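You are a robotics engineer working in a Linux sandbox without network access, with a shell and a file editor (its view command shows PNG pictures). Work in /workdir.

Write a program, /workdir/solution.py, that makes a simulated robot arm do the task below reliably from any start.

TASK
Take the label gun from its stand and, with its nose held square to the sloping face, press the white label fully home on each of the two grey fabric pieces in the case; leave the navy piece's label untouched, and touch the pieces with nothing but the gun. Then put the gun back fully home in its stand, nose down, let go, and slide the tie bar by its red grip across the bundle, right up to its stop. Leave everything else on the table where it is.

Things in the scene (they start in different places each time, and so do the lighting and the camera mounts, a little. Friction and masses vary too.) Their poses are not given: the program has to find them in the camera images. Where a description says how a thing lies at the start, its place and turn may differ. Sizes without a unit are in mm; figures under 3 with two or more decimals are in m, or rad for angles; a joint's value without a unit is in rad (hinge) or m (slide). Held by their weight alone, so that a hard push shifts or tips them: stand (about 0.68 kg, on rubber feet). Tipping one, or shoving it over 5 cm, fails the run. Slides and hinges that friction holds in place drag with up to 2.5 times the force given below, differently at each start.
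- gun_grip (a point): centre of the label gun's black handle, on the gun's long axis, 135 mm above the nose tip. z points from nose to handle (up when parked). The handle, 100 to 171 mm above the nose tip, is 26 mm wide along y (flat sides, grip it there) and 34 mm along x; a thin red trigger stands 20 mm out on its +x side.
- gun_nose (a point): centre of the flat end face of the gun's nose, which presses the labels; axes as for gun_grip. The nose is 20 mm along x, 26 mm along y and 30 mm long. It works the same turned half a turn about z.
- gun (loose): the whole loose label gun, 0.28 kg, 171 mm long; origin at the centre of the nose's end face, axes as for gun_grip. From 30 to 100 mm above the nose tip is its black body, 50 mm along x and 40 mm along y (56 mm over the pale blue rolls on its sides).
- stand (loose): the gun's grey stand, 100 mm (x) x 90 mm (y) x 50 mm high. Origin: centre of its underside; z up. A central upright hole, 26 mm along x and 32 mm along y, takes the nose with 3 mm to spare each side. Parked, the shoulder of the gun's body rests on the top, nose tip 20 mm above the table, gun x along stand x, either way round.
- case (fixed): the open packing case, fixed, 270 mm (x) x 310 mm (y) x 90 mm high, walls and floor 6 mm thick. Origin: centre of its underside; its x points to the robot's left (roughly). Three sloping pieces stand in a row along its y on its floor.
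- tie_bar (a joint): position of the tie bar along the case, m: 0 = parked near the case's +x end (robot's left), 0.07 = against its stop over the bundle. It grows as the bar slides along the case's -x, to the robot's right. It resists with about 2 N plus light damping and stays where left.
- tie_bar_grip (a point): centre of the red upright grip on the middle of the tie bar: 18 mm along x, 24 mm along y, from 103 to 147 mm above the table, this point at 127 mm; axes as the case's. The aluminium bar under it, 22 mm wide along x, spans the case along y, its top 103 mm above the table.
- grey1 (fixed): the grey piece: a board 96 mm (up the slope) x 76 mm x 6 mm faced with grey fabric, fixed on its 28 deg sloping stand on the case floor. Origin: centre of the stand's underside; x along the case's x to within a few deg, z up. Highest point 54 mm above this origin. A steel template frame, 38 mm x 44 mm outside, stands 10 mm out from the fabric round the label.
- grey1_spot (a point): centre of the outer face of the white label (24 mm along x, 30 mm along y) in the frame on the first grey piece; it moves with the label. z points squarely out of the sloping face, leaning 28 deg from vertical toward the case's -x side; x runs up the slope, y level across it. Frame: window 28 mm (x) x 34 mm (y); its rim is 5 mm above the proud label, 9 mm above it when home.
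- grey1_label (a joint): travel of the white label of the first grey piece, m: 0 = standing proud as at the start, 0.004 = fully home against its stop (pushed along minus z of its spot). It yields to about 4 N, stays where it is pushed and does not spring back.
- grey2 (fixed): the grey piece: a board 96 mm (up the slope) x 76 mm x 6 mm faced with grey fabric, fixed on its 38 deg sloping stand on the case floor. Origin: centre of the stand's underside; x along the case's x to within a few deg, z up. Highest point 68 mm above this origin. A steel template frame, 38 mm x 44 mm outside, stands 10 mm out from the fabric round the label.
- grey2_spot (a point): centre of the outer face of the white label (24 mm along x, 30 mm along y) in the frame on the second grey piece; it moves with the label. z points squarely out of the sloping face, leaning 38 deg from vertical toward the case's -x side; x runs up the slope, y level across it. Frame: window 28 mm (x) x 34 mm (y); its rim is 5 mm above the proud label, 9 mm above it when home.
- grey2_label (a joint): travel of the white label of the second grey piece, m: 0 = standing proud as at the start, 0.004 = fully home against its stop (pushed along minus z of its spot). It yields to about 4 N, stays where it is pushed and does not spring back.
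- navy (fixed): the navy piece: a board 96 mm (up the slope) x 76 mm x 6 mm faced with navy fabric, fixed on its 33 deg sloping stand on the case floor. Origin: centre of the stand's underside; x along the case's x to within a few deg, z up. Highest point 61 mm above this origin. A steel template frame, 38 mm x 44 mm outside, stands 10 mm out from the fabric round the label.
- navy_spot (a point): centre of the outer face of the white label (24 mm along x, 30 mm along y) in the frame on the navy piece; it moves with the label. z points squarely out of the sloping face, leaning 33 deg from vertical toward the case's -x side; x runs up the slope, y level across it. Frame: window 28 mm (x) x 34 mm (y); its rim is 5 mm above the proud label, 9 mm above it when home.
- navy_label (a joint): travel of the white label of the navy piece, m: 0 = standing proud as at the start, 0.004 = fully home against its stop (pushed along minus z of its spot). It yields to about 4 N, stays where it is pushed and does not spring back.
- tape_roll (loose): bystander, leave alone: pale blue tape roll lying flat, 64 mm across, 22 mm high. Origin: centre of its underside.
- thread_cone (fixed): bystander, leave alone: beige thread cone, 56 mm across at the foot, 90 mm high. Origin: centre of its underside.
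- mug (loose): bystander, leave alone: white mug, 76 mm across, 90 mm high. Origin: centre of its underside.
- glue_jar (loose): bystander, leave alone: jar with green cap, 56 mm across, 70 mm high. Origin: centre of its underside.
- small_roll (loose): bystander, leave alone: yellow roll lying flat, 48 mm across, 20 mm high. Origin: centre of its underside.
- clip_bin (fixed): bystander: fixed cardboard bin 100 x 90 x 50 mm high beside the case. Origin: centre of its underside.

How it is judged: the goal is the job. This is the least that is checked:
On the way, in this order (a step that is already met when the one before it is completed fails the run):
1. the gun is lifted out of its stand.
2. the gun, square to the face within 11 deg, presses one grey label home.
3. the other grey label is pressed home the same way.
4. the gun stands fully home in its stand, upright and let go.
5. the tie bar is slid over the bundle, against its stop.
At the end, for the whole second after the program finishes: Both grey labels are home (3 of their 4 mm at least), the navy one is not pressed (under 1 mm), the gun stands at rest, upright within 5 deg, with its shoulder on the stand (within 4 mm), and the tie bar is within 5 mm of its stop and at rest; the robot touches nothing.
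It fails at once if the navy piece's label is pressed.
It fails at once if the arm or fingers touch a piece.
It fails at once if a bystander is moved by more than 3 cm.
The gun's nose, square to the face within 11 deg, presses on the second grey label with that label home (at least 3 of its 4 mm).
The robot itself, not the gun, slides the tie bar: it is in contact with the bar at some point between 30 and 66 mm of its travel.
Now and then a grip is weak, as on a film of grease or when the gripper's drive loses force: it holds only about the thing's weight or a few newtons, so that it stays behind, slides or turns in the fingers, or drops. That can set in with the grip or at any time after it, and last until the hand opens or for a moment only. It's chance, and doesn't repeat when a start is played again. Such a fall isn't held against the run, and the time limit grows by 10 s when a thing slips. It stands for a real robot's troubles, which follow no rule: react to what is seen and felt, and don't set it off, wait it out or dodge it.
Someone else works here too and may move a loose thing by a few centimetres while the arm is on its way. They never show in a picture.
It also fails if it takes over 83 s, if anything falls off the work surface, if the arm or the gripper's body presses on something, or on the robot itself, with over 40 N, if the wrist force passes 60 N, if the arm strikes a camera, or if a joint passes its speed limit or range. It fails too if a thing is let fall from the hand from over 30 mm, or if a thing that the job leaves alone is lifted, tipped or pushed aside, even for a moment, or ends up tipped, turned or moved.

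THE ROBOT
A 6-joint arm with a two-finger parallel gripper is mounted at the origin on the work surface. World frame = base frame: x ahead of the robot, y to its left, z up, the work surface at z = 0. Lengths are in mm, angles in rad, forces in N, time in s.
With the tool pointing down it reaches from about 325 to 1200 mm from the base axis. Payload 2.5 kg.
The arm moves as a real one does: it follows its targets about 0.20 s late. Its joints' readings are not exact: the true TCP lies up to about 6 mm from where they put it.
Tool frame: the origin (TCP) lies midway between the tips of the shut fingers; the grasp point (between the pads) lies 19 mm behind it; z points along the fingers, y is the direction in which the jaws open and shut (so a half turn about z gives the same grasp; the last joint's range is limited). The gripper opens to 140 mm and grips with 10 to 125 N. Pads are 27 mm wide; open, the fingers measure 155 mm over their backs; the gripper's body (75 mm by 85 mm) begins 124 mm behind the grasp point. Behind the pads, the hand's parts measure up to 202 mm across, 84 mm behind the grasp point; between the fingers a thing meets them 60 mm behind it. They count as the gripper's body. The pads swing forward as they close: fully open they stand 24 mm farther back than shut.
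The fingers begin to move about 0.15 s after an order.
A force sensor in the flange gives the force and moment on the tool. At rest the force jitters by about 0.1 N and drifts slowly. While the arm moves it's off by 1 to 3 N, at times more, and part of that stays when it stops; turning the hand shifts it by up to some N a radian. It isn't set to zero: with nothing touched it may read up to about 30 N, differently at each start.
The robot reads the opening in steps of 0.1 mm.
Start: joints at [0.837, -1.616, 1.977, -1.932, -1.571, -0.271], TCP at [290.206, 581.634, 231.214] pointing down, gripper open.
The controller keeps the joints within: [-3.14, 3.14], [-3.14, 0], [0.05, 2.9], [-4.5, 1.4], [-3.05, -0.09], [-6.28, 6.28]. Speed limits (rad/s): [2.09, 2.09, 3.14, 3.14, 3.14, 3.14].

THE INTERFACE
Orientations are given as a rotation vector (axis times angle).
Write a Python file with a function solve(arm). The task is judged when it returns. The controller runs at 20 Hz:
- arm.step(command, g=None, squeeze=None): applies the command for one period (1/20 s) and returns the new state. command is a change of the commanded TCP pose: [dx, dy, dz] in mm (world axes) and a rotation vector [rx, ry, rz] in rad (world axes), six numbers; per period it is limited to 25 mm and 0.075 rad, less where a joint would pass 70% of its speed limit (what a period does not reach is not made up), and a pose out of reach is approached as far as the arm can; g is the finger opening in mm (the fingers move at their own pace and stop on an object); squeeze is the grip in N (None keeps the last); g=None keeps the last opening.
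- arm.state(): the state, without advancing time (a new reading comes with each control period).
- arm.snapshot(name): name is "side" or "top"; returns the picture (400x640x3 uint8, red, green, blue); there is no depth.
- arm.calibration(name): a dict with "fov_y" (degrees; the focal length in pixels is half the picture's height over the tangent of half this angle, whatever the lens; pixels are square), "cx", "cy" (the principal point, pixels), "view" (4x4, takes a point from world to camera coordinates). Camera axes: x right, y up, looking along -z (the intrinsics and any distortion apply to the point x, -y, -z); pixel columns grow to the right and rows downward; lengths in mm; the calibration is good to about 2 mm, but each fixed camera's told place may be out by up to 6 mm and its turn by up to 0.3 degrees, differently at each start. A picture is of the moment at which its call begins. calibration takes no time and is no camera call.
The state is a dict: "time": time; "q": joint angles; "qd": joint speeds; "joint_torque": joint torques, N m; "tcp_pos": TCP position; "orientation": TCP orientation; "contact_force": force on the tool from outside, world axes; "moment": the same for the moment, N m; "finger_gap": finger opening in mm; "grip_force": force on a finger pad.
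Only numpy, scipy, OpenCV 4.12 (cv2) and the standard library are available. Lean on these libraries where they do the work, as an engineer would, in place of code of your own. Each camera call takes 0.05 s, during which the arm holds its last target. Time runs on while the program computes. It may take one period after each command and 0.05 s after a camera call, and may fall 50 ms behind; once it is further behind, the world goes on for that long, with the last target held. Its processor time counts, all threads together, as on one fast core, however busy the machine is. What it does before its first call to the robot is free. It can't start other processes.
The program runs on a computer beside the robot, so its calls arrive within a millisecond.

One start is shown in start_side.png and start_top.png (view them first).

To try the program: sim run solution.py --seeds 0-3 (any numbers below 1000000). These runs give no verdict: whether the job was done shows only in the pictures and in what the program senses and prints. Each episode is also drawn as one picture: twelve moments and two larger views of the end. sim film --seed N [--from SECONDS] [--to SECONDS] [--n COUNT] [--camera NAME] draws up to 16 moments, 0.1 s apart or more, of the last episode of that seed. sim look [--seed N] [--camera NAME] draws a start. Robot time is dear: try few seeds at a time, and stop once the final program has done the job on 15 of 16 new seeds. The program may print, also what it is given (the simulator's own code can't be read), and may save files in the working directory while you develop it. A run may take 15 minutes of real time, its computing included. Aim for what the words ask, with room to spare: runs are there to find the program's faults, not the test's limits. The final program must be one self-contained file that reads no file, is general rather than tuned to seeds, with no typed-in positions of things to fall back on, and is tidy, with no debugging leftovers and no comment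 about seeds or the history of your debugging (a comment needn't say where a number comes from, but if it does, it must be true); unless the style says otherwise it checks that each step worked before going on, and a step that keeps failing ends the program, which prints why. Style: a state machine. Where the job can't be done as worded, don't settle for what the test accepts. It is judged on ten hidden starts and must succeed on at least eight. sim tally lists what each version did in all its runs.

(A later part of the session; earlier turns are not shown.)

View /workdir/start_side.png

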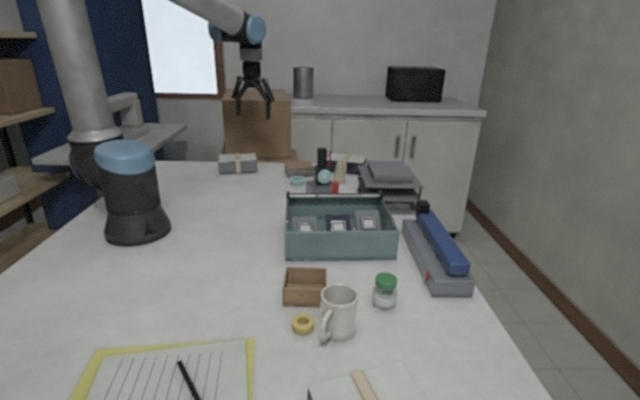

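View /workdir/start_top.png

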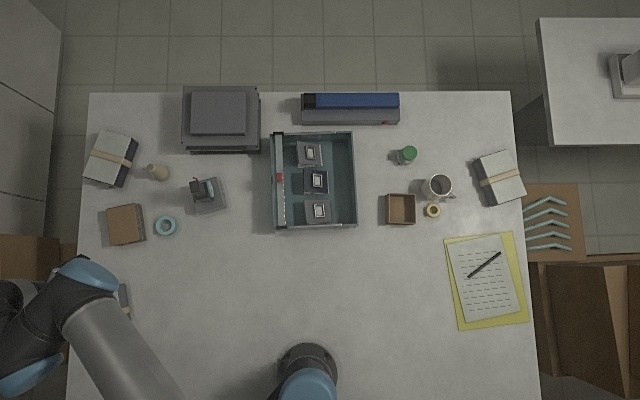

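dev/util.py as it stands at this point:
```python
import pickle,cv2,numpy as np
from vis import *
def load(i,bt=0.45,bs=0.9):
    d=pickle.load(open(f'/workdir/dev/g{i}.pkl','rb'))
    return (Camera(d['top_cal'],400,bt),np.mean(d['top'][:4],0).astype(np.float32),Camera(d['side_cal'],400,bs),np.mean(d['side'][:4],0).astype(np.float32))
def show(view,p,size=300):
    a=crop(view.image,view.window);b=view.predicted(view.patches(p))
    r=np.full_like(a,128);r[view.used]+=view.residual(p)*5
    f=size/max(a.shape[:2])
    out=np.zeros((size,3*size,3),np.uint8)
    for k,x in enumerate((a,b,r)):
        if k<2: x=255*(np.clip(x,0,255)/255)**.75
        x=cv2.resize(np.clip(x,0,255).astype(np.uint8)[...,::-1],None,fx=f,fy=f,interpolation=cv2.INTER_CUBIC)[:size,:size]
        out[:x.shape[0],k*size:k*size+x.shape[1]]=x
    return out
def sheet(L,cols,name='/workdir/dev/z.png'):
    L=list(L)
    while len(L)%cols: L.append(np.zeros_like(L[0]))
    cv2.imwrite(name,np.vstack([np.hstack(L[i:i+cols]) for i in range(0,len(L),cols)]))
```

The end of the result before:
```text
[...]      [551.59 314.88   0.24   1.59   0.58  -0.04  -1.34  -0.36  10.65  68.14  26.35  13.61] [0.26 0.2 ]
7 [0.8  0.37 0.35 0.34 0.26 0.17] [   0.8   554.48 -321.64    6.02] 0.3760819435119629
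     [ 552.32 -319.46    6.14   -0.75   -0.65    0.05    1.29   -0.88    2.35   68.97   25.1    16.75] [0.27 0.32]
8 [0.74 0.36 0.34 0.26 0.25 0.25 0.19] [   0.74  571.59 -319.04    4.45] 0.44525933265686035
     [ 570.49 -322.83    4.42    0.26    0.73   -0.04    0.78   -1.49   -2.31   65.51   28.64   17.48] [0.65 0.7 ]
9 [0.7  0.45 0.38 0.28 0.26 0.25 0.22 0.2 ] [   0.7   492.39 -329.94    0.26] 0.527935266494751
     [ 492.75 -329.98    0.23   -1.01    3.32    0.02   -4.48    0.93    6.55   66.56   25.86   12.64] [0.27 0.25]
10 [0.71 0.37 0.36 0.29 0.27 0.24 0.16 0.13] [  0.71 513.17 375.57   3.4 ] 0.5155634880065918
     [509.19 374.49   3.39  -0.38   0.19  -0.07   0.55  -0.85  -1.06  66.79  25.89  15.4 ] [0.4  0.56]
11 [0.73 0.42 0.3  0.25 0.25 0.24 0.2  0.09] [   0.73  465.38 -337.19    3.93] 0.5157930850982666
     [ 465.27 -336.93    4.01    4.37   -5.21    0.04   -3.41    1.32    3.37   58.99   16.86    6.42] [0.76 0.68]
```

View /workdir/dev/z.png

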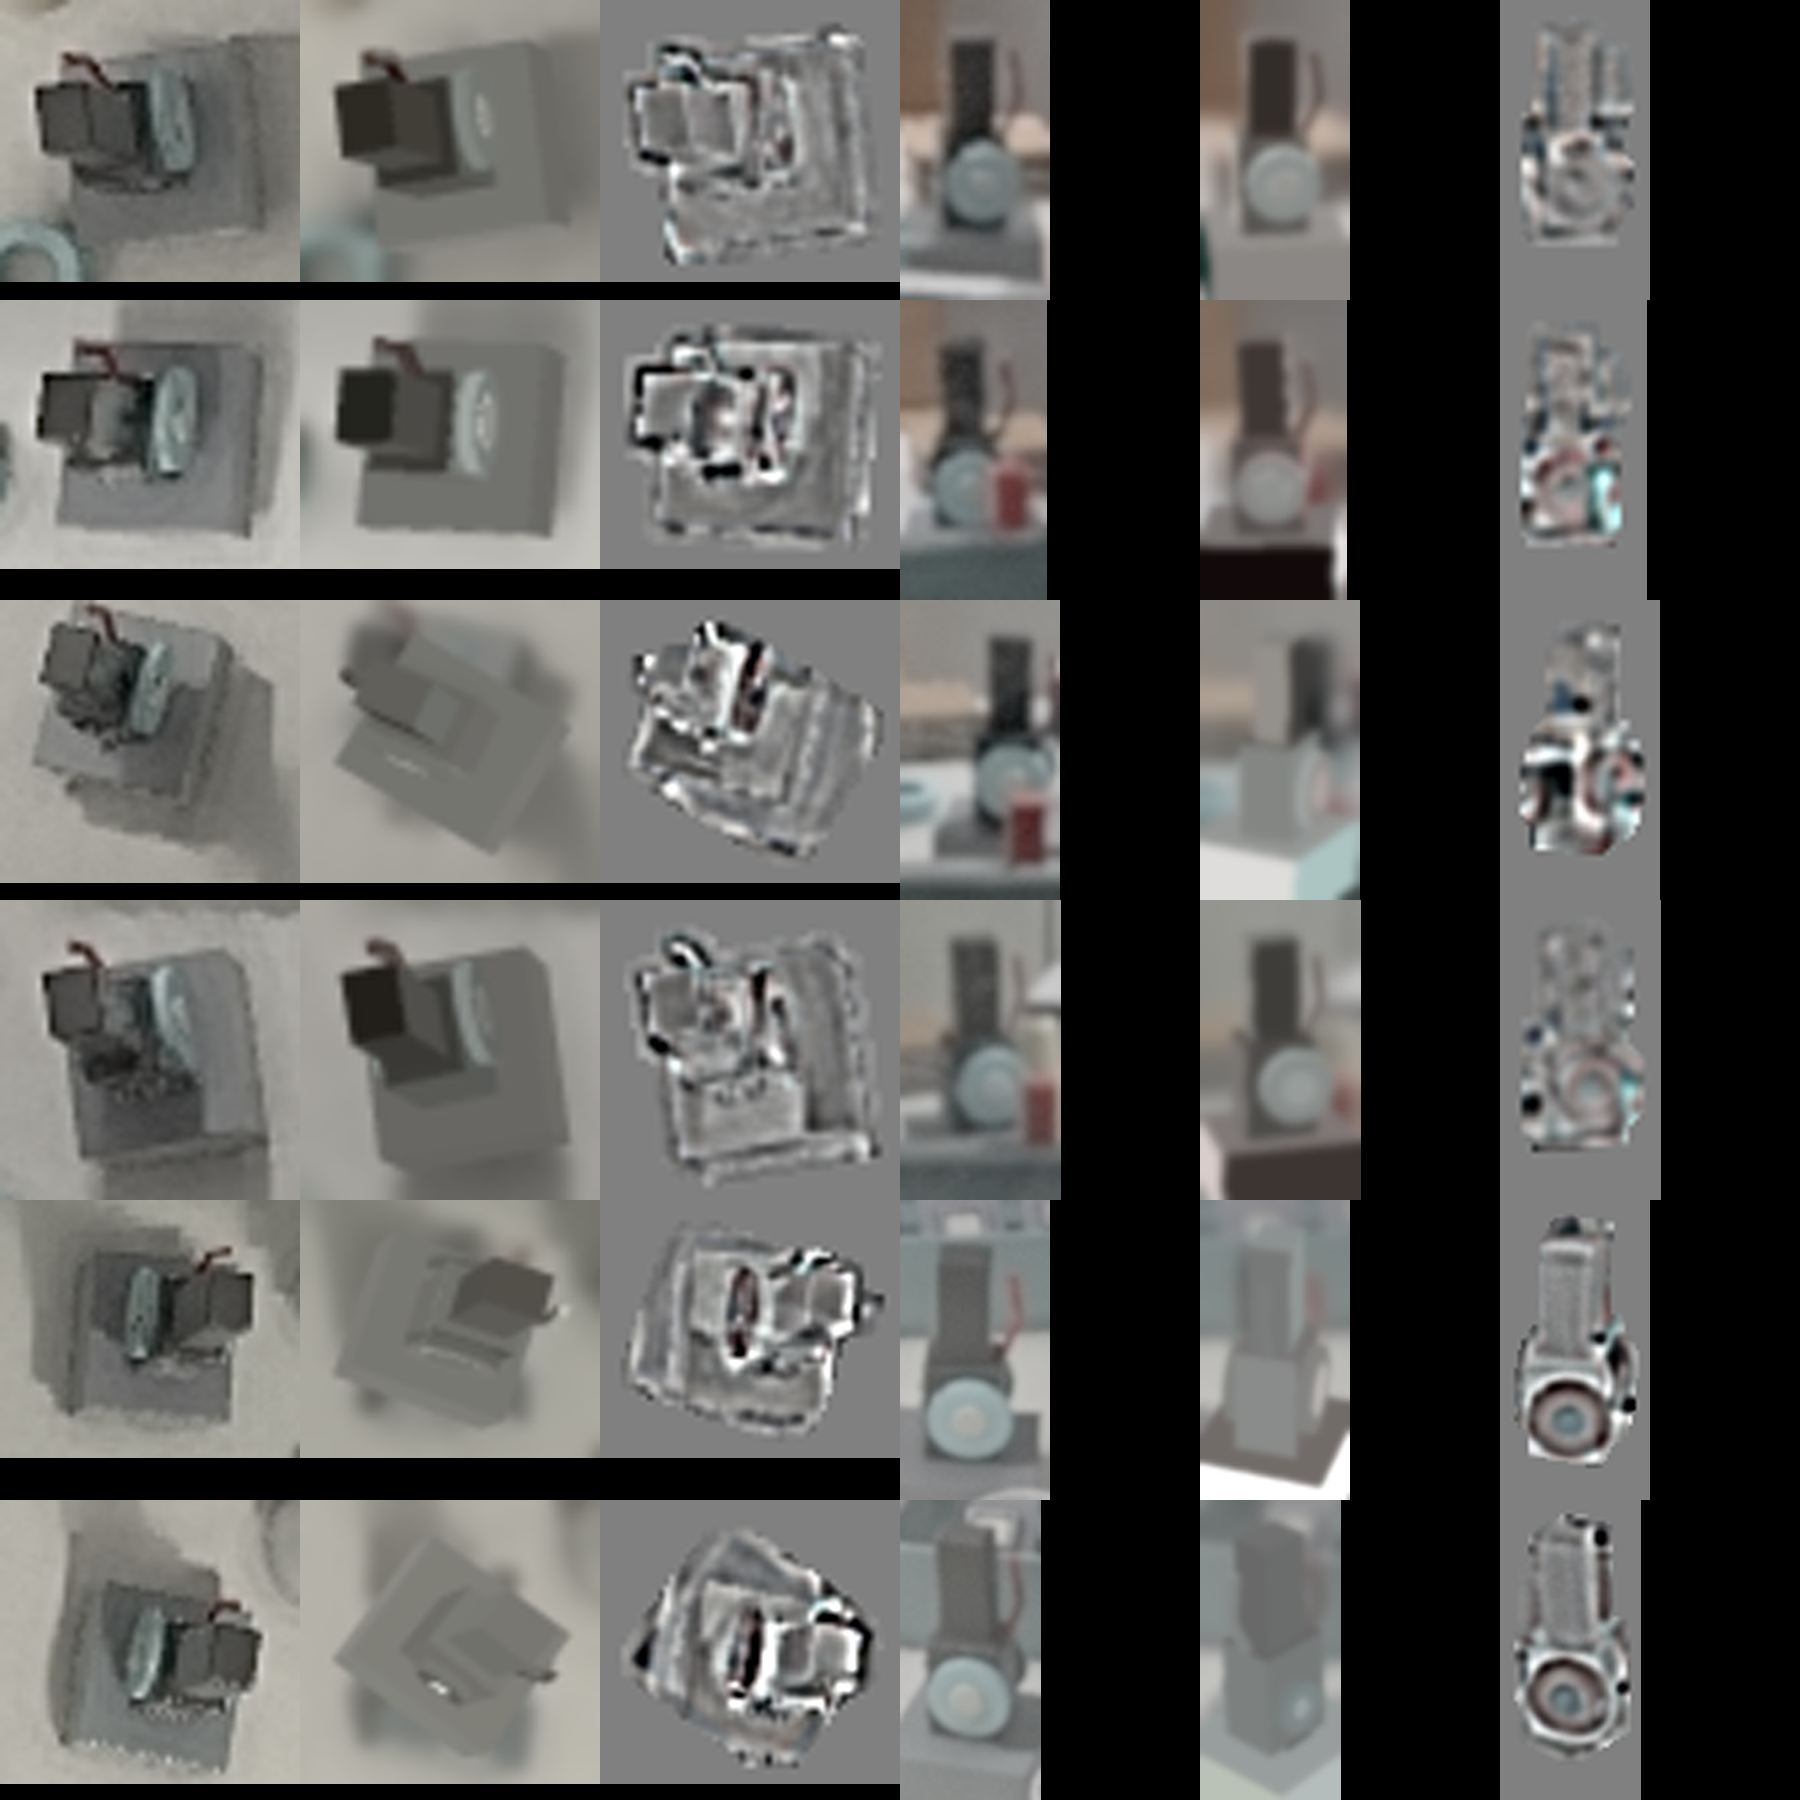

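```bash
cd /workdir/dev; python3 - <<'E'
import pickle,numpy as np
g=pickle.load(open('gun.pkl','rb'))[4];pc=pickle.load(open('pieces.pkl','rb'))[4][1]
open('ex1.py','w').write(f'''
G={g[:3].tolist()}
PC={[(s,p.tolist()) for s,p in pc]}
'''+'''
import numpy as np,pickle
from scipy.spatial.transform import Rotation as Ro
def pose(xyz=(0, 0, 0), yaw=0.0, pitch=0.0):
    c, s, cp, sp = np.cos(yaw), np.sin(yaw), np.cos(pitch), np.sin(pitch)
    return np.array([[c * cp, -s, c * sp, xyz[0]], [s * cp, c, s * sp, xyz[1]],[-sp, 0, cp, xyz[2]], [0, 0, 0, 1.0]])
def solve(arm):
    log=[];pics={};s=arm.state();cmd=np.eye(4);cmd[:3,3]=s['tcp_pos'];cmd[:3,:3]=Ro.from_rotvec(s['orientation']).as_matrix()
    tag=['']
    def step(T=None,**k):
        T=cmd.copy() if T is None else T
        s=arm.step([*(T[:3,3]-cmd[:3,3]),*Ro.from_matrix(T[:3,:3]@cmd[:3,:3].T).as_rotvec()],**k);cmd[:]=T
        log.append(dict(s,cmd=T.copy(),tag=tag[0]));return s
    def move(T,v=300,wait=8,**k):
        A=cmd.copy();d=T[:3,3]-A[:3,3];r=Ro.from_matrix(T[:3,:3]@A[:3,:3].T).as_rotvec()
        n=int(20*max(1.57*np.linalg.norm(d)/v,1.57*np.linalg.norm(r)/1.0,.4))
        for i in range(1,n+1):
            u=(1-np.cos(np.pi*i/n))/2;B=np.eye(4);B[:3,3]=A[:3,3]+u*d;B[:3,:3]=Ro.from_rotvec(u*r).as_matrix()@A[:3,:3];step(B,**k)
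        for i in range(wait):step()
    def snap(n): pics[n]=dict(s=arm.state(),top=[arm.snapshot('top') for _ in range(2)],side=[arm.snapshot('side') for _ in range(2)])
    def guard(dirn,dist,v,F):
        f0=np.mean([step()['contact_force'] for _ in range(4)],0)
        for i in range(int(dist/v*20)):
            T=cmd.copy();T[:3,3]+=dirn*v/20
            if -(step(T)['contact_force']-f0)@dirn>F:break
        for i in range(6):step()
    H=pose((0,0,122))@np.diag([1,-1,-1,1])
    snap('start')
    P=pose((G[0],G[1],20),G[2]);up=lambda z:pose((0,0,z))
    tag[0]='go';move(up(110)@P@H,g=70,wait=0);snap('above');move(P@H,150);snap('around')
    tag[0]='close'
    for g in np.arange(52,20,-.7):step(g=g,squeeze=10)
    for i in range(8):step()
    tag[0]='squeeze'
    for i in range(10):step(g=0,squeeze=80)
    snap('gripped');tag[0]='lift';move(up(50)@P@H,100);snap('lift');move(up(250)@P@H,wait=0)
    tag[0]='show';move(pose((540,-800,360),0)@H,400);snap('c0');move(pose((540,-800,360),np.pi/2)@H);snap('c90');move(pose((540,-800,360),.7)@H);snap('c45')
    for k in (1,2):
        sl,p=PC[k];sl=np.radians(sl);L=pose((p[0],p[1],15+48*np.sin(sl)),p[2],-sl)@pose((p[3],p[4],5))
        tag[0]='tocase';move(L@up(130)@H,400,wait=0 if k==2 else 8)
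        if k==1:snap('far')
        move(L@up(70)@H);snap(f'h70_{k}');move(L@up(30)@H);snap(f'h30_{k}')
        tag[0]=f'press{k}';guard(-L[:3,2],45,10,14);snap(f'p{k}')
        move(cmd@up(-3),20,wait=2);C=cmd.copy()
        for ax in(0,1):
            for sg in(1,-1):
                tag[0]=f'probe{k}{ax}{sg}';guard(sg*L[:3,ax],10,5,2.5);tag[0]='back';move(C,wait=4)
        move(L@up(130)@H,wait=0)
    tag[0]='ret';move(up(200)@P@H);snap('ret200');move(up(45)@P@H);snap('ret45');tag[0]='ins';guard(np.array([0,0,-1.]),55,20,6)
    tag[0]='open'
    for i in range(15):step(g=70)
    move(up(110)@P@H);snap('end')
    pickle.dump((log,pics),open('/workdir/dev/ex1.pkl','wb'))
''')
E
cd ..; sim run dev/ex1.py --seeds 4; ls pics
```

```text
seed 4: ran (75.7 s)
  peaks (forces smoothed over 0.04 s; joint_speed as a share of its limit): {'wrist_N': 2.7, 'joint_speed': 0.61}
seed 4 drawn, picture: /workdir/pics/film_13_4.png
1 run
film_13_4.png
look_1.png
look_2.png
part_0_0.png
```

View /workdir/pics/film_13_4.png

```bash
cd /workdir/dev; python3 -c "import matplotlib" ; python3 - <<'E'
import pickle,numpy as np
np.set_printoptions(precision=2,suppress=True,linewidth=170)
log,pics=pickle.load(open('ex1.pkl','rb'))
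for i,l in enumerate(log):
    if l['tag'] in('close','squeeze') or i%12==0 and i<400: print(l['tag'],round(l['time'],2),l['tcp_pos'],l['tcp_pos']-l['cmd'][:3,3],l['contact_force'],l['moment'].round(3)*10,round(l['finger_gap'],1),round(l['grip_force'],1))
E
```

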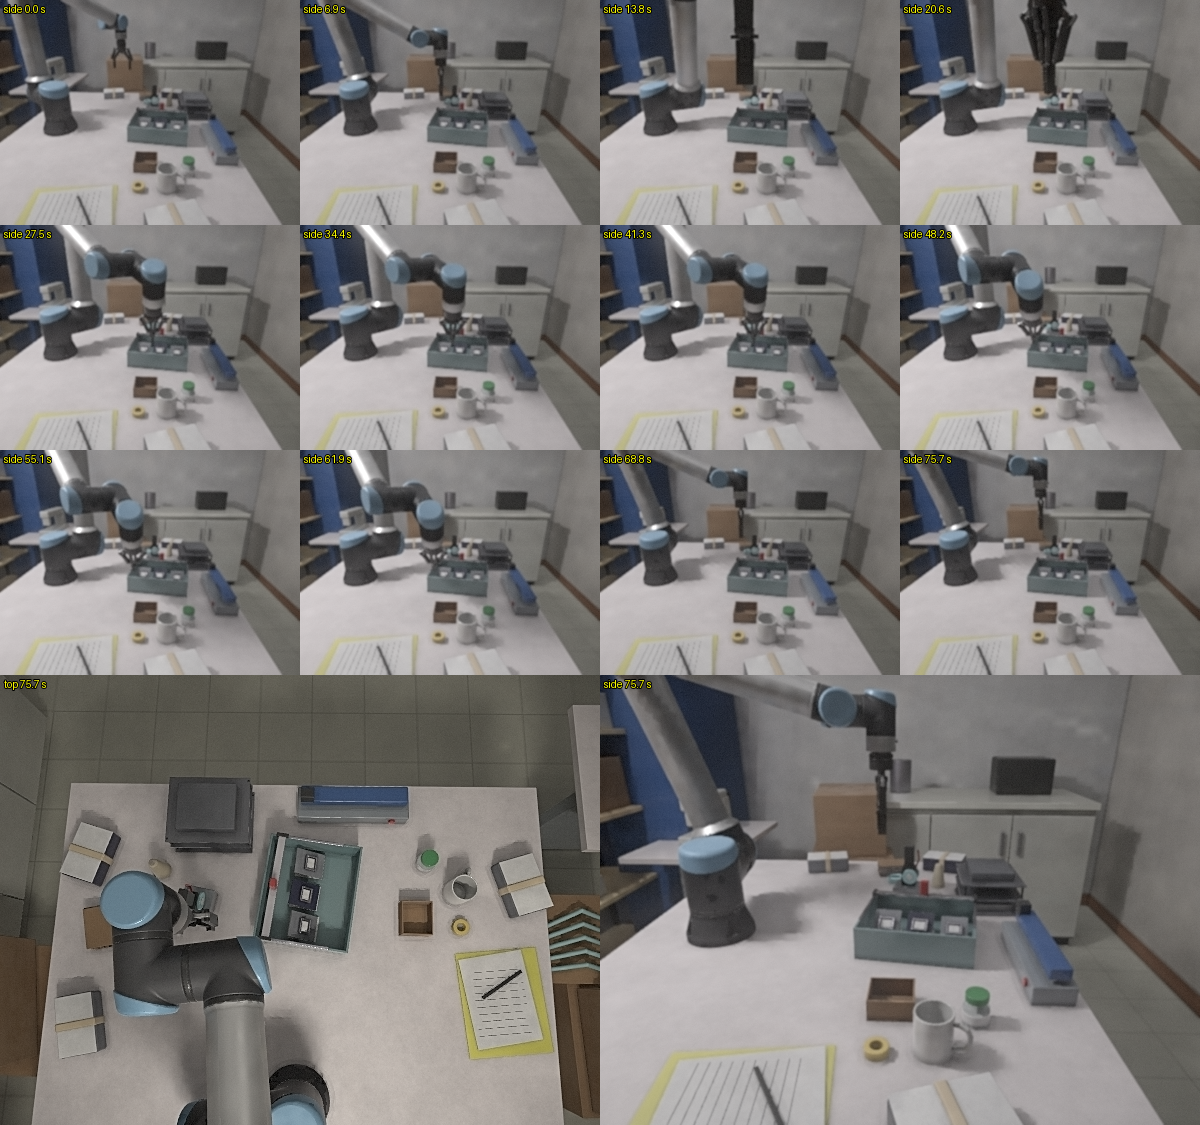

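```text
go 0.25 [290.21 581.64 231.21] [-0.26  0.56 -0.03] [-7.65 -0.65 -2.21] [ 0.02  2.31 -0.94] 140.0 0.0
go 0.85 [314.54 534.6  234.19] [-18.8   37.86  -2.21] [-8.2   1.92 -2.48] [ 1.05  2.69 -0.95] 70.0 0.0
go 1.45 [389.49 389.07 243.25] [-23.99  50.    -2.81] [-6.26  1.28 -3.25] [ 0.27  2.33 -0.94] 70.0 0.0
go 2.05 [452.58 263.19 250.76] [-9.07 18.91 -1.11] [-7.81  2.07 -1.64] [-0.21  1.68 -0.85] 70.0 0.0
go 2.85 [462.98 242.12 231.3 ] [ 0.21  0.05 23.11] [-7.61  2.12 -1.56] [ 0.57  2.15 -0.74] 70.0 0.0
go 3.45 [462.92 242.09 155.34] [ 0.15  0.01 12.83] [-6.38  1.29 -2.15] [ 0.54  2.09 -0.7 ] 70.0 0.0
close 4.15 [462.78 242.08 142.04] [0.01 0.   0.04] [-7.82  1.96 -1.81] [ 0.65  2.19 -0.74] 70.0 0.0
close 4.2 [462.77 242.08 142.02] [0.   0.01 0.02] [-7.79  2.17 -1.69] [ 0.74  2.19 -0.78] 70.0 0.0
close 4.25 [462.77 242.08 142.01] [0.   0.   0.01] [-7.68  2.08 -1.6 ] [ 0.59  2.22 -0.8 ] 70.0 0.0
close 4.3 [462.79 242.08 142.02] [0.02 0.   0.02] [-7.84  2.08 -2.  ] [ 0.72  2.14 -0.76] 60.1 0.0
close 4.35 [462.78 242.07 142.02] [ 0.01 -0.    0.02] [-7.88  1.99 -1.88] [ 0.63  2.04 -0.78] 51.8 0.0
close 4.4 [462.78 242.07 142.01] [0.01 0.   0.01] [-7.72  2.   -1.49] [ 0.56  2.04 -0.81] 50.7 0.0
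close 4.45 [462.79 242.09 142.02] [0.02 0.01 0.02] [-7.79  2.07 -1.71] [ 0.67  2.07 -0.8 ] 49.9 0.0
close 4.5 [462.76 242.09 142.01] [-0.01  0.02  0.01] [-7.72  2.06 -1.91] [ 0.63  2.31 -0.75] 49.3 0.0
close 4.55 [462.79 242.08 142.01] [0.02 0.   0.01] [-7.66  2.05 -1.65] [ 0.68  2.03 -0.77] 48.5 0.0
close 4.6 [462.79 242.08 142.03] [0.02 0.01 0.03] [-7.85  2.01 -1.87] [ 0.68  2.24 -0.65] 47.9 0.0
close 4.65 [462.78 242.08 141.99] [ 0.01  0.01 -0.01] [-7.82  2.16 -1.7 ] [ 0.62  2.23 -0.78] 47.1 0.0
close 4.7 [462.78 242.08 142.01] [0.01 0.   0.01] [-7.55  1.8  -1.64] [ 0.53  2.23 -0.81] 46.5 0.0
close 4.75 [462.77 242.07 142.  ] [-0.  0. -0.] [-7.71  2.14 -1.73] [ 0.58  2.19 -0.7 ] 45.7 0.0
close 4.8 [462.77 242.08 142.  ] [ 0.    0.01 -0.  ] [-7.89  1.82 -1.84] [ 0.62  2.1  -0.84] 45.0 0.0
close 4.85 [462.78 242.07 142.01] [ 0.01 -0.    0.01] [-7.74  1.93 -1.66] [ 0.74  2.18 -0.7 ] 44.3 0.0
close 4.9 [462.77 242.08 142.  ] [ 0.  0. -0.] [-7.66  1.79 -1.91] [ 0.6   2.28 -0.93] 43.6 0.0
close 4.95 [462.78 242.07 142.01] [ 0.01 -0.    0.01] [-7.59  2.07 -1.67] [ 0.62  2.2  -0.78] 42.9 0.0
close 5.0 [462.78 242.08 142.  ] [0.01 0.01 0.  ] [-7.75  1.98 -1.69] [ 0.62  2.28 -0.77] 42.2 0.0
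close 5.05 [462.78 242.06 142.01] [ 0.01 -0.01  0.01] [-7.65  1.85 -1.84] [ 0.71  2.14 -0.83] 41.5 0.0
close 5.1 [462.78 242.07 142.01] [ 0.01 -0.    0.01] [-7.82  2.02 -1.81] [ 0.65  2.18 -0.8 ] 40.8 0.0
close 5.15 [462.79 242.08 142.01] [0.02 0.01 0.01] [-7.81  2.18 -1.62] [ 0.65  2.   -0.81] 40.1 0.0
close 5.2 [462.77 242.07 142.  ] [-0. -0. -0.] [-7.73  1.94 -1.63] [ 0.61  2.12 -0.8 ] 39.4 0.0
close 5.25 [462.78 242.08 142.01] [0.01 0.   0.01] [-7.76  2.06 -1.78] [ 0.6   2.13 -0.76] 38.7 0.0
close 5.3 [462.8  242.08 142.02] [0.03 0.01 0.02] [-7.72  2.03 -1.84] [ 0.67  2.11 -0.76] 38.0 0.0
close 5.35 [462.78 242.08 142.  ] [0.01 0.01 0.  ] [-7.6   1.88 -1.65] [ 0.58  2.1  -0.83] 37.3 0.0
close 5.4 [462.78 242.08 142.01] [0.01 0.01 0.01] [-7.72  2.09 -1.81] [ 0.77  2.04 -0.87] 36.6 0.0
close 5.45 [462.78 242.07 142.01] [0.01 0.   0.01] [-7.84  2.15 -2.02] [ 0.69  2.17 -0.75] 35.9 0.0
close 5.5 [462.78 242.07 142.  ] [ 0.01 -0.    0.  ] [-7.68  1.89 -1.64] [ 0.57  2.   -0.71] 35.2 0.0
close 5.55 [462.8  242.07 142.01] [ 0.03 -0.01  0.01] [-7.76  1.94 -1.57] [ 0.65  2.22 -0.62] 34.5 0.0
close 5.6 [462.77 242.07 142.  ] [ 0.  0. -0.] [-7.71  2.3  -1.59] [ 0.54  2.05 -0.8 ] 33.8 0.0
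close 5.65 [462.78 242.07 142.01] [ 0.01 -0.    0.01] [-7.48  1.98 -1.9 ] [ 0.75  2.17 -0.75] 33.1 0.0
close 5.7 [462.79 242.07 142.02] [ 0.02 -0.    0.02] [-7.7   1.94 -1.67] [ 0.71  2.07 -0.81] 32.4 0.0
close 5.75 [462.78 242.08 142.02] [0.01 0.   0.02] [-7.71  2.   -1.87] [ 0.68  2.16 -0.83] 31.8 0.0
close 5.8 [462.79 242.07 142.01] [ 0.02 -0.    0.01] [-7.7   1.8  -1.82] [ 0.54  2.16 -0.73] 31.0 0.0
close 5.85 [462.78 242.07 142.01] [0.01 0.   0.01] [-7.79  2.13 -1.59] [ 0.57  2.04 -0.74] 30.4 0.0
close 5.9 [462.79 242.07 142.02] [0.02 0.   0.02] [-7.59  1.86 -1.61] [ 0.65  2.06 -0.83] 29.6 0.0
close 5.95 [462.77 242.08 142.  ] [-0.    0.01  0.  ] [-7.79  2.02 -1.76] [ 0.61  2.07 -0.83] 29.0 0.0
close 6.0 [462.79 242.09 142.01] [0.02 0.02 0.01] [-7.57  2.06 -1.8 ] [ 0.63  2.04 -0.8 ] 28.2 0.0
close 6.05 [462.78 242.08 142.01] [0.01 0.01 0.01] [-7.64  2.01 -1.67] [ 0.76  2.21 -0.73] 27.6 0.0
close 6.1 [462.78 242.08 142.01] [0.01 0.01 0.01] [-7.77  2.21 -1.8 ] [ 0.68  2.01 -0.71] 26.8 0.0
close 6.15 [462.79 242.08 142.01] [0.02 0.01 0.01] [-7.61  2.15 -1.82] [ 0.59  2.17 -0.71] 26.2 0.0
close 6.2 [462.78 242.06 142.  ] [ 0.01 -0.01  0.  ] [-7.58  2.09 -1.63] [ 0.67  2.2  -0.75] 25.4 0.0
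close 6.25 [462.76 242.08 142.  ] [-0.01  0.01 -0.  ] [-7.79  1.82 -1.77] [ 0.61  2.16 -0.68] 24.8 0.0
close 6.3 [462.78 242.08 142.02] [0.01 0.   0.02] [-7.68  2.03 -1.74] [ 0.62  2.13 -0.78] 24.0 0.0
close 6.35 [462.79 242.08 142.02] [0.01 0.   0.02] [-7.82  1.9  -1.79] [ 0.61  2.13 -0.83] 23.4 0.0
close 6.4 [462.78 242.09 142.01] [0.01 0.01 0.01] [-7.67  1.86 -1.48] [ 0.63  2.08 -0.79] 22.6 0.0
close 6.45 [462.78 242.06 142.01] [ 0.01 -0.01  0.01] [-7.53  2.04 -1.77] [ 0.54  2.22 -0.72] 22.0 0.0
close 6.5 [462.79 242.07 142.02] [ 0.02 -0.    0.02] [-7.69  2.11 -1.83] [ 0.73  2.27 -0.82] 21.2 0.0
close 6.55 [462.79 242.08 142.02] [0.02 0.01 0.02] [-7.73  1.77 -1.9 ] [ 0.62  2.23 -0.75] 20.6 0.0
close 6.6 [462.78 242.08 142.  ] [0.01 0.   0.  ] [-7.63  2.13 -1.64] [ 0.6   2.19 -0.68] 20.4 0.0
close 6.65 [462.78 242.07 142.  ] [ 0.01 -0.    0.  ] [-7.63  2.06 -1.55] [ 0.62  2.26 -0.79] 20.4 0.0
close 6.7 [462.78 242.09 142.02] [0.01 0.02 0.02] [-7.71  1.92 -1.7 ] [ 0.66  2.09 -0.75] 20.4 0.0
close 6.75 [462.79 242.09 142.02] [0.01 0.01 0.02] [-7.68  2.03 -1.93] [ 0.67  2.19 -0.74] 20.4 0.0
close 6.8 [462.77 242.08 142.01] [0.   0.   0.01] [-7.71  2.09 -1.6 ] [ 0.63  2.08 -0.76] 20.4 0.0
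squeeze 6.85 [462.79 242.08 142.02] [0.02 0.01 0.02] [-7.8   2.05 -1.75] [ 0.6   2.09 -0.86] 20.4 0.0
squeeze 6.9 [462.79 242.07 142.01] [ 0.02 -0.    0.01] [-7.55  2.09 -1.81] [ 0.66  2.11 -0.7 ] 20.4 0.0
squeeze 6.95 [462.77 242.07 141.99] [-0.   -0.   -0.01] [-7.63  1.96 -1.76] [ 0.65  2.16 -0.69] 20.4 0.0
squeeze 7.0 [462.8  242.08 142.03] [0.03 0.   0.03] [-7.81  1.87 -1.88] [ 0.58  2.13 -0.75] 10.5 0.0
squeeze 7.05 [462.77 242.08 142.01] [0.   0.01 0.01] [-7.74  2.12 -1.54] [ 0.61  2.17 -0.83] 0.8 0.0
squeeze 7.1 [462.79 242.07 142.02] [ 0.02 -0.    0.02] [-7.78  1.76 -1.53] [ 0.59  2.13 -0.72] 0.0 0.0
squeeze 7.15 [462.79 242.09 142.01] [0.02 0.01 0.01] [-7.68  1.89 -1.51] [ 0.55  2.04 -0.7 ] 0.0 0.0
squeeze 7.2 [462.77 242.07 142.  ] [-0.   -0.01 -0.  ] [-7.66  1.93 -1.6 ] [ 0.65  2.21 -0.81] 0.0 0.0
squeeze 7.25 [462.77 242.07 142.  ] [0. 0. 0.] [-7.74  1.99 -1.67] [ 0.58  2.26 -0.69] 0.0 0.0
squeeze 7.3 [462.78 242.07 142.  ] [0.01 0.   0.  ] [-7.57  1.92 -1.68] [ 0.6   2.13 -0.8 ] 0.0 0.0
lift 8.05 [462.87 242.09 166.12] [  0.1    0.02 -17.61] [-7.31  1.55 -2.58] [ 0.65  1.99 -0.7 ] 0.0 0.0
lift 8.65 [462.83 242.08 191.76] [ 0.06  0.01 -0.24] [-7.48  1.76 -2.9 ] [ 0.7   2.03 -0.73] 0.0 0.0
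lift 9.45 [463.59 242.19 266.63] [  0.82   0.12 -56.27] [-7.28  2.08 -3.1 ] [ 0.46  1.92 -0.85] 0.0 0.0
show 10.05 [463.2  241.26 388.19] [-0.02  5.29 -4.34] [-8.92  2.23 -2.49] [ 1.3   2.23 -0.78] 0.0 0.0
show 10.65 [467.45 184.11 397.02] [-2.35 36.9  -3.17] [-8.38  2.03 -2.6 ] [ 1.33  2.2  -0.73] 0.0 0.0
show 11.25 [479.73  32.44 410.17] [-3.2  62.5  -5.33] [-8.01  2.71 -2.86] [ 1.2   2.15 -0.82] 0.0 0.0
show 11.85 [ 496.44 -183.36  429.17] [-3.47 75.64 -6.1 ] [-8.09  1.28 -1.62] [ 0.77  2.08 -0.76] 0.0 0.0
show 12.45 [ 513.38 -419.64  450.1 ] [-3.8  72.46 -5.31] [-7.58  1.97 -2.38] [ 0.51  2.12 -0.75] 0.0 0.0
show 13.05 [ 527.96 -627.03  467.87] [-3.21 53.9  -3.84] [-7.92  2.6  -1.1 ] [ 0.29  2.32 -0.86] 0.0 0.0
show 13.65 [ 537.35 -761.76  478.92] [-1.63 24.54 -1.9 ] [-8.18  2.4  -2.69] [-0.02  2.13 -0.79] 0.0 0.0
show 14.25 [ 539.94 -799.49  481.9 ] [-0.06  0.51 -0.1 ] [-7.42  2.53 -2.45] [ 0.65  2.26 -0.72] 0.0 0.0
show 15.05 [ 540.02 -799.99  481.99] [ 0.02  0.01 -0.01] [-7.65  1.89 -2.56] [ 0.47  2.24 -0.69] 0.0 0.0
show 15.65 [ 540.   -800.    482.01] [0.   0.   0.01] [-7.87  1.6  -2.37] [ 0.35  2.35 -0.75] 0.0 0.0
show 16.25 [ 540.02 -800.    482.01] [0.02 0.   0.01] [-8.62 -0.36 -2.4 ] [-0.12  2.49 -0.84] 0.0 0.0
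show 16.85 [ 540.   -800.    482.01] [0.   0.   0.01] [-7.05 -0.65 -2.14] [-0.39  2.27 -0.64] 0.0 0.0
show 17.65 [ 540.   -800.    482.01] [ 0.   -0.    0.01] [-6.73 -0.77 -2.39] [-0.33  2.28 -0.72] 0.0 0.0
show 18.25 [ 540.03 -800.    482.  ] [ 0.03  0.   -0.  ] [-7.18 -1.14 -3.25] [-0.27  2.25 -0.76] 0.0 0.0
show 18.85 [ 540.01 -799.99  482.01] [0.01 0.01 0.01] [-7.83  0.49 -3.02] [ 0.24  2.42 -0.87] 0.0 0.0
tocase 19.65 [ 540.   -799.91  481.98] [-0.02 -2.3   0.84] [-7.84  0.84 -2.3 ] [-0.02  2.41 -0.94] 0.0 0.0
tocase 20.25 [ 540.88 -737.39  459.48] [ -0.23 -47.07  17.01] [-7.4  -0.63 -1.19] [-2.13  2.92 -0.74] 0.0 0.0
tocase 20.85 [ 543.4  -550.03  392.08] [  0.17 -71.52  25.97] [-8.67 -2.68 -2.43] [-5.62  3.85 -0.41] 0.0 0.0
tocase 21.45 [ 545.72 -334.04  314.01] [  0.45 -57.05  20.53] [-6.41 -1.19 -3.13] [-9.28  3.19  0.06] 0.0 0.0
Traceback (most recent call last):
  File "<string>", line 1, in <module>
    import matplotlib
ModuleNotFoundError: No module named 'matplotlib'
```

```bash
cd /workdir/dev; mv ex1.pkl ex0.pkl; python3 - <<'E'
import pickle,numpy as np
log,pics=pickle.load(open('ex0.pkl','rb'))
e=[np.abs(pickle.load(open(f'g{i}.pkl','rb'))['top'][0].astype(float)-pics['start']['top'][0]).mean() for i in range(12)];print(np.round(e,1));i=int(np.argmin(e))
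g=pickle.load(open('gun.pkl','rb'))[i];pc=pickle.load(open('pieces.pkl','rb'))[i][1]
g[2]=(g[2]+np.pi)%(2*np.pi)-np.pi
pc=[pc[0],(28,pc[1][1]),(38,pc[2][1])]
L=open('ex1.py').read().split('\n');L[1]=f'G={g[:3].tolist()}';L[2]=f'PC={[(s,p.tolist()) for s,p in pc]}';print(i,L[1:3])
open('ex1.py','w').write('\n'.join(L))
E
cd ..; sim run dev/ex1.py --seeds 4; cd dev; cat > v1.py <<'E'
from util import *
log,pics=pickle.load(open('ex1.pkl','rb'))
def Z(a,f): return cv2.resize((255*(a[...,::-1]/255)**.7).astype(np.uint8),None,fx=f,fy=f,interpolation=cv2.INTER_CUBIC)
r=[np.hstack([Z(np.mean(pics[n]['side'],0)[20:320,220:420],3) for n in('c0','c90','c45')])]
r.append(np.hstack([Z(np.mean(pics[n]['top'],0)[110:230,260:410],3) for n in('h70_1','h30_1','p1','h30_2')]))
r.append(np.hstack([Z(np.mean(pics[n]['side'],0)[130:250,260:410],3) for n in('h70_1','h30_1','p1','h30_2')]))
cv2.imwrite('z.png',np.vstack(r))
E
python3 v1.py
```

View /workdir/dev/z.png

```text
[29.2 25.5 26.3 27.9 27.9  2.3 26.2 17.2 19.9 27.3 25.3 16.7]
5 ['G=[546.8044638337394, 301.52967525330274, -0.19726395718179646]', 'PC=[(28, [577.6302662742428, -13.570439147574895, 1.4172300223938905, -3.327481016433887, 0.5938680876545467, 48.12008495393246]), (28, [672.864640938734, -29.868079717222933, 1.44386964571199, -2.2639966139915577, -1.4151562728163638, 37.366068002695]), (38, [483.4960142672281, -12.058348767149655, 1.4256415407666994, -2.3679519340622184, -0.2313438270602947, 44.12974781169707])]']
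seed 4: stopped at 69.68 s: the force at the wrist passed 60 N (69.68 s)
  peaks (forces smoothed over 0.04 s; joint_speed as a share of its limit): {'wrist_N': 60.06, 'joint_speed': 0.63}
seed 4 drawn, picture: /workdir/pics/film_14_4.png
1 run
Traceback (most recent call last):
  File "/workdir/dev/v1.py", line 2, in <module>
    log,pics=pickle.load(open('ex1.pkl','rb'))
                         ~~~~^^^^^^^^^^^^^^^^
FileNotFoundError: [Errno 2] No such file or directory: 'ex1.pkl'
```

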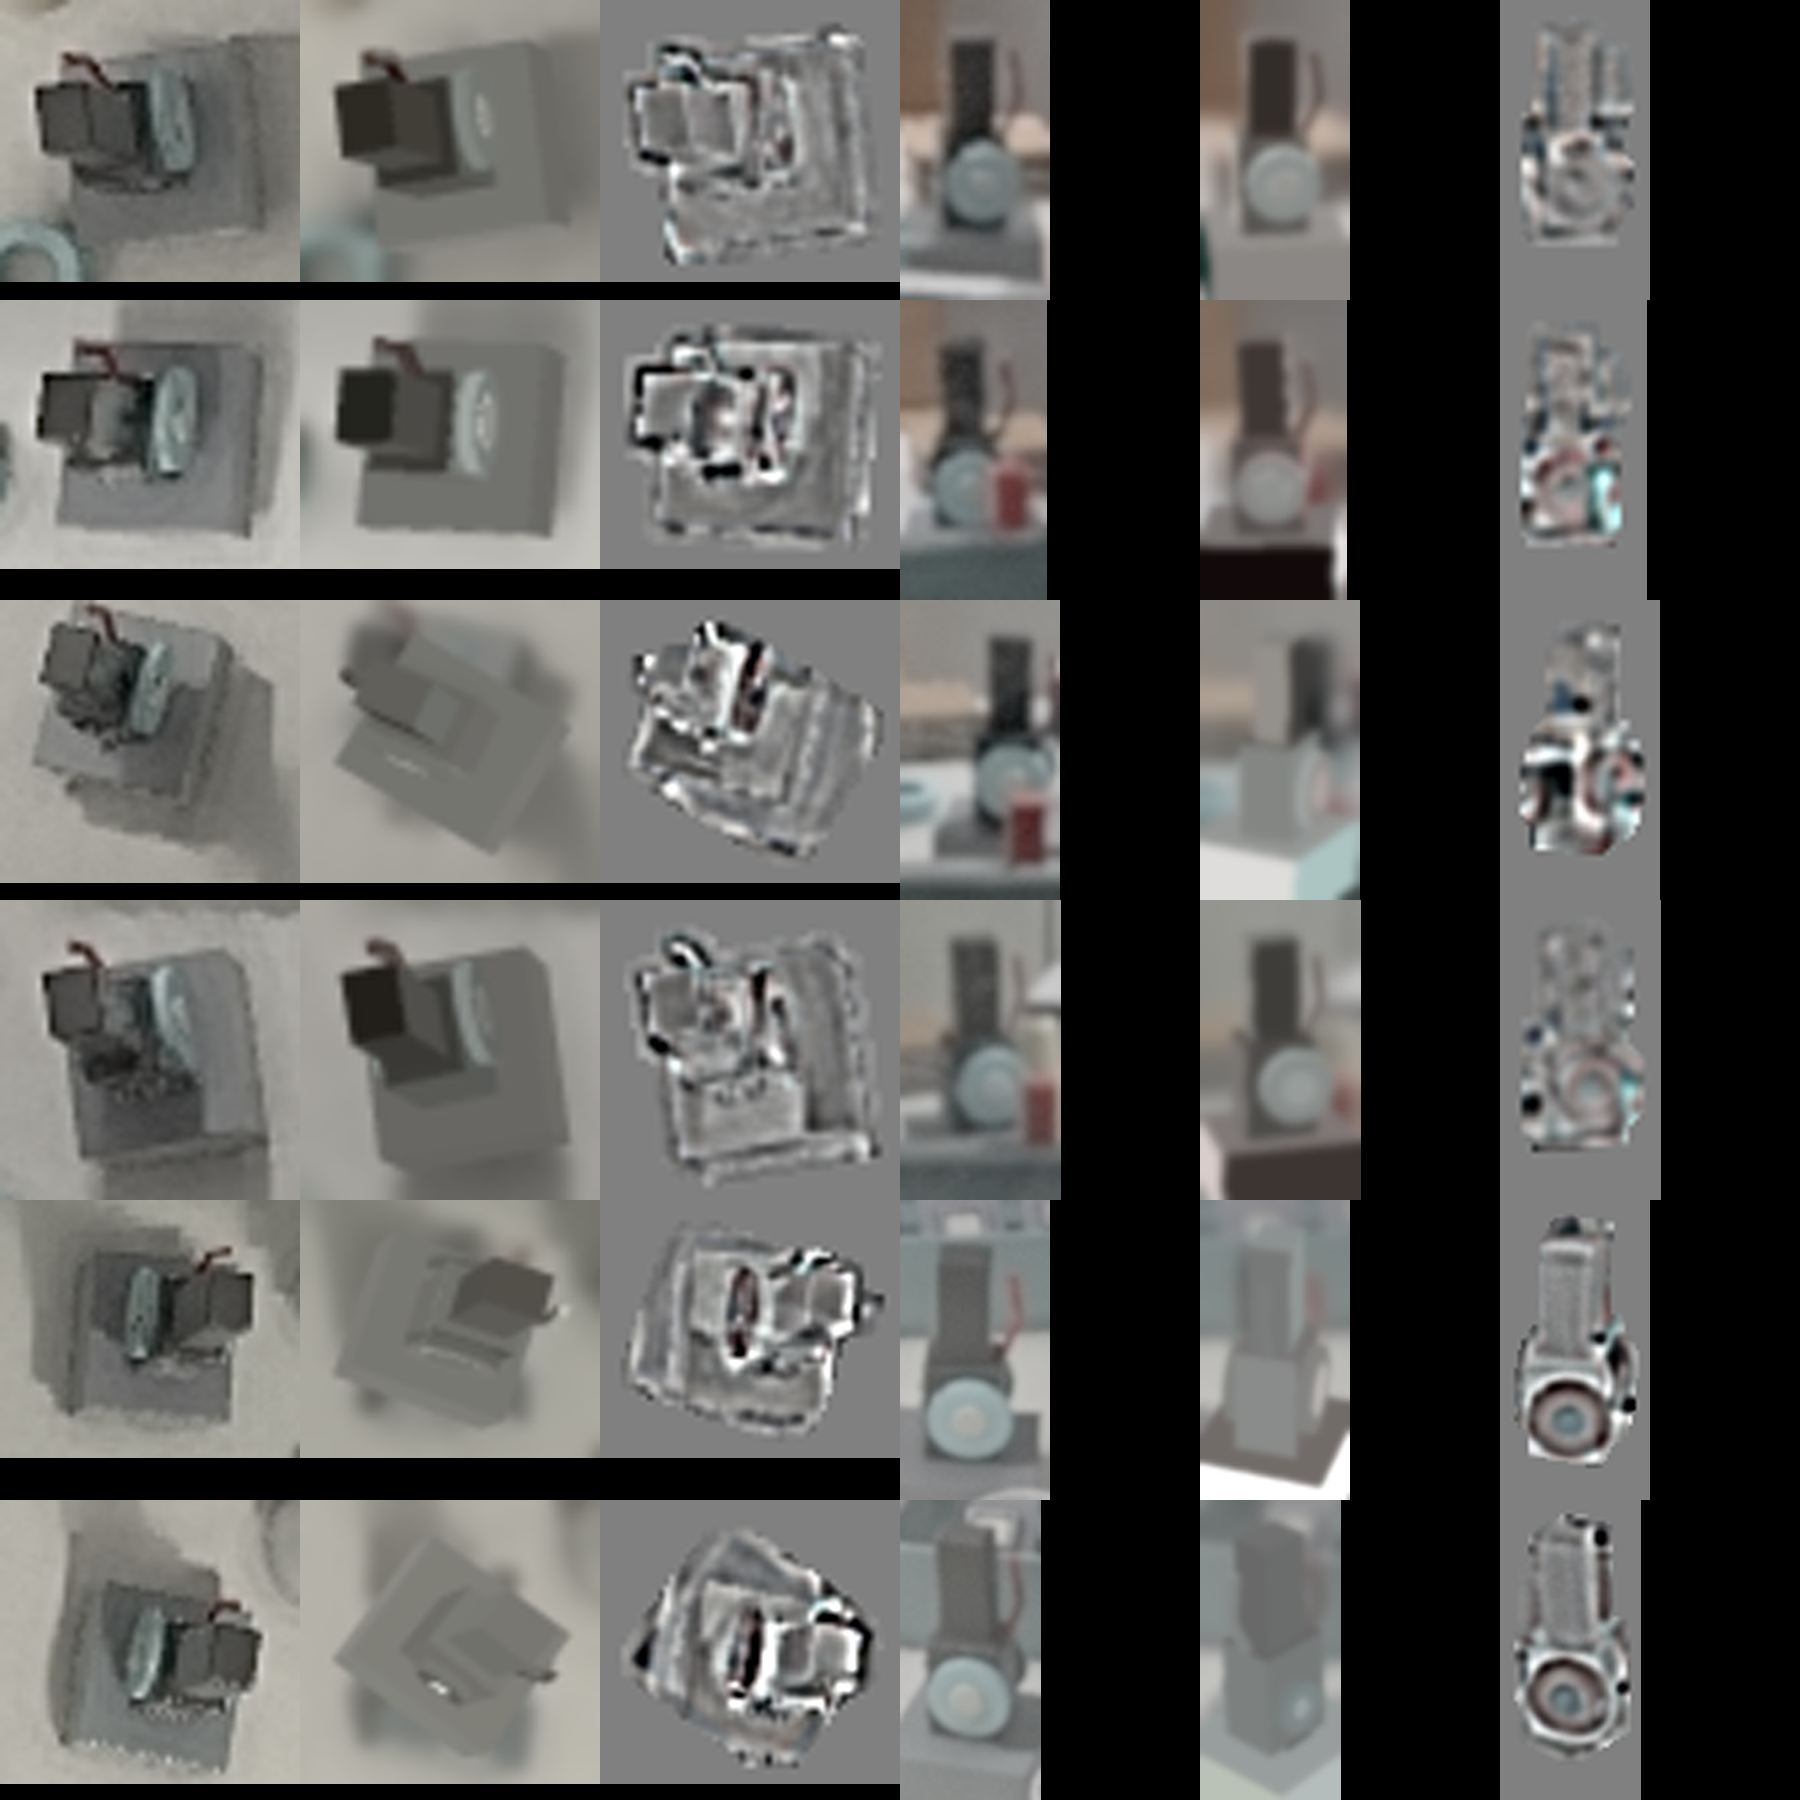

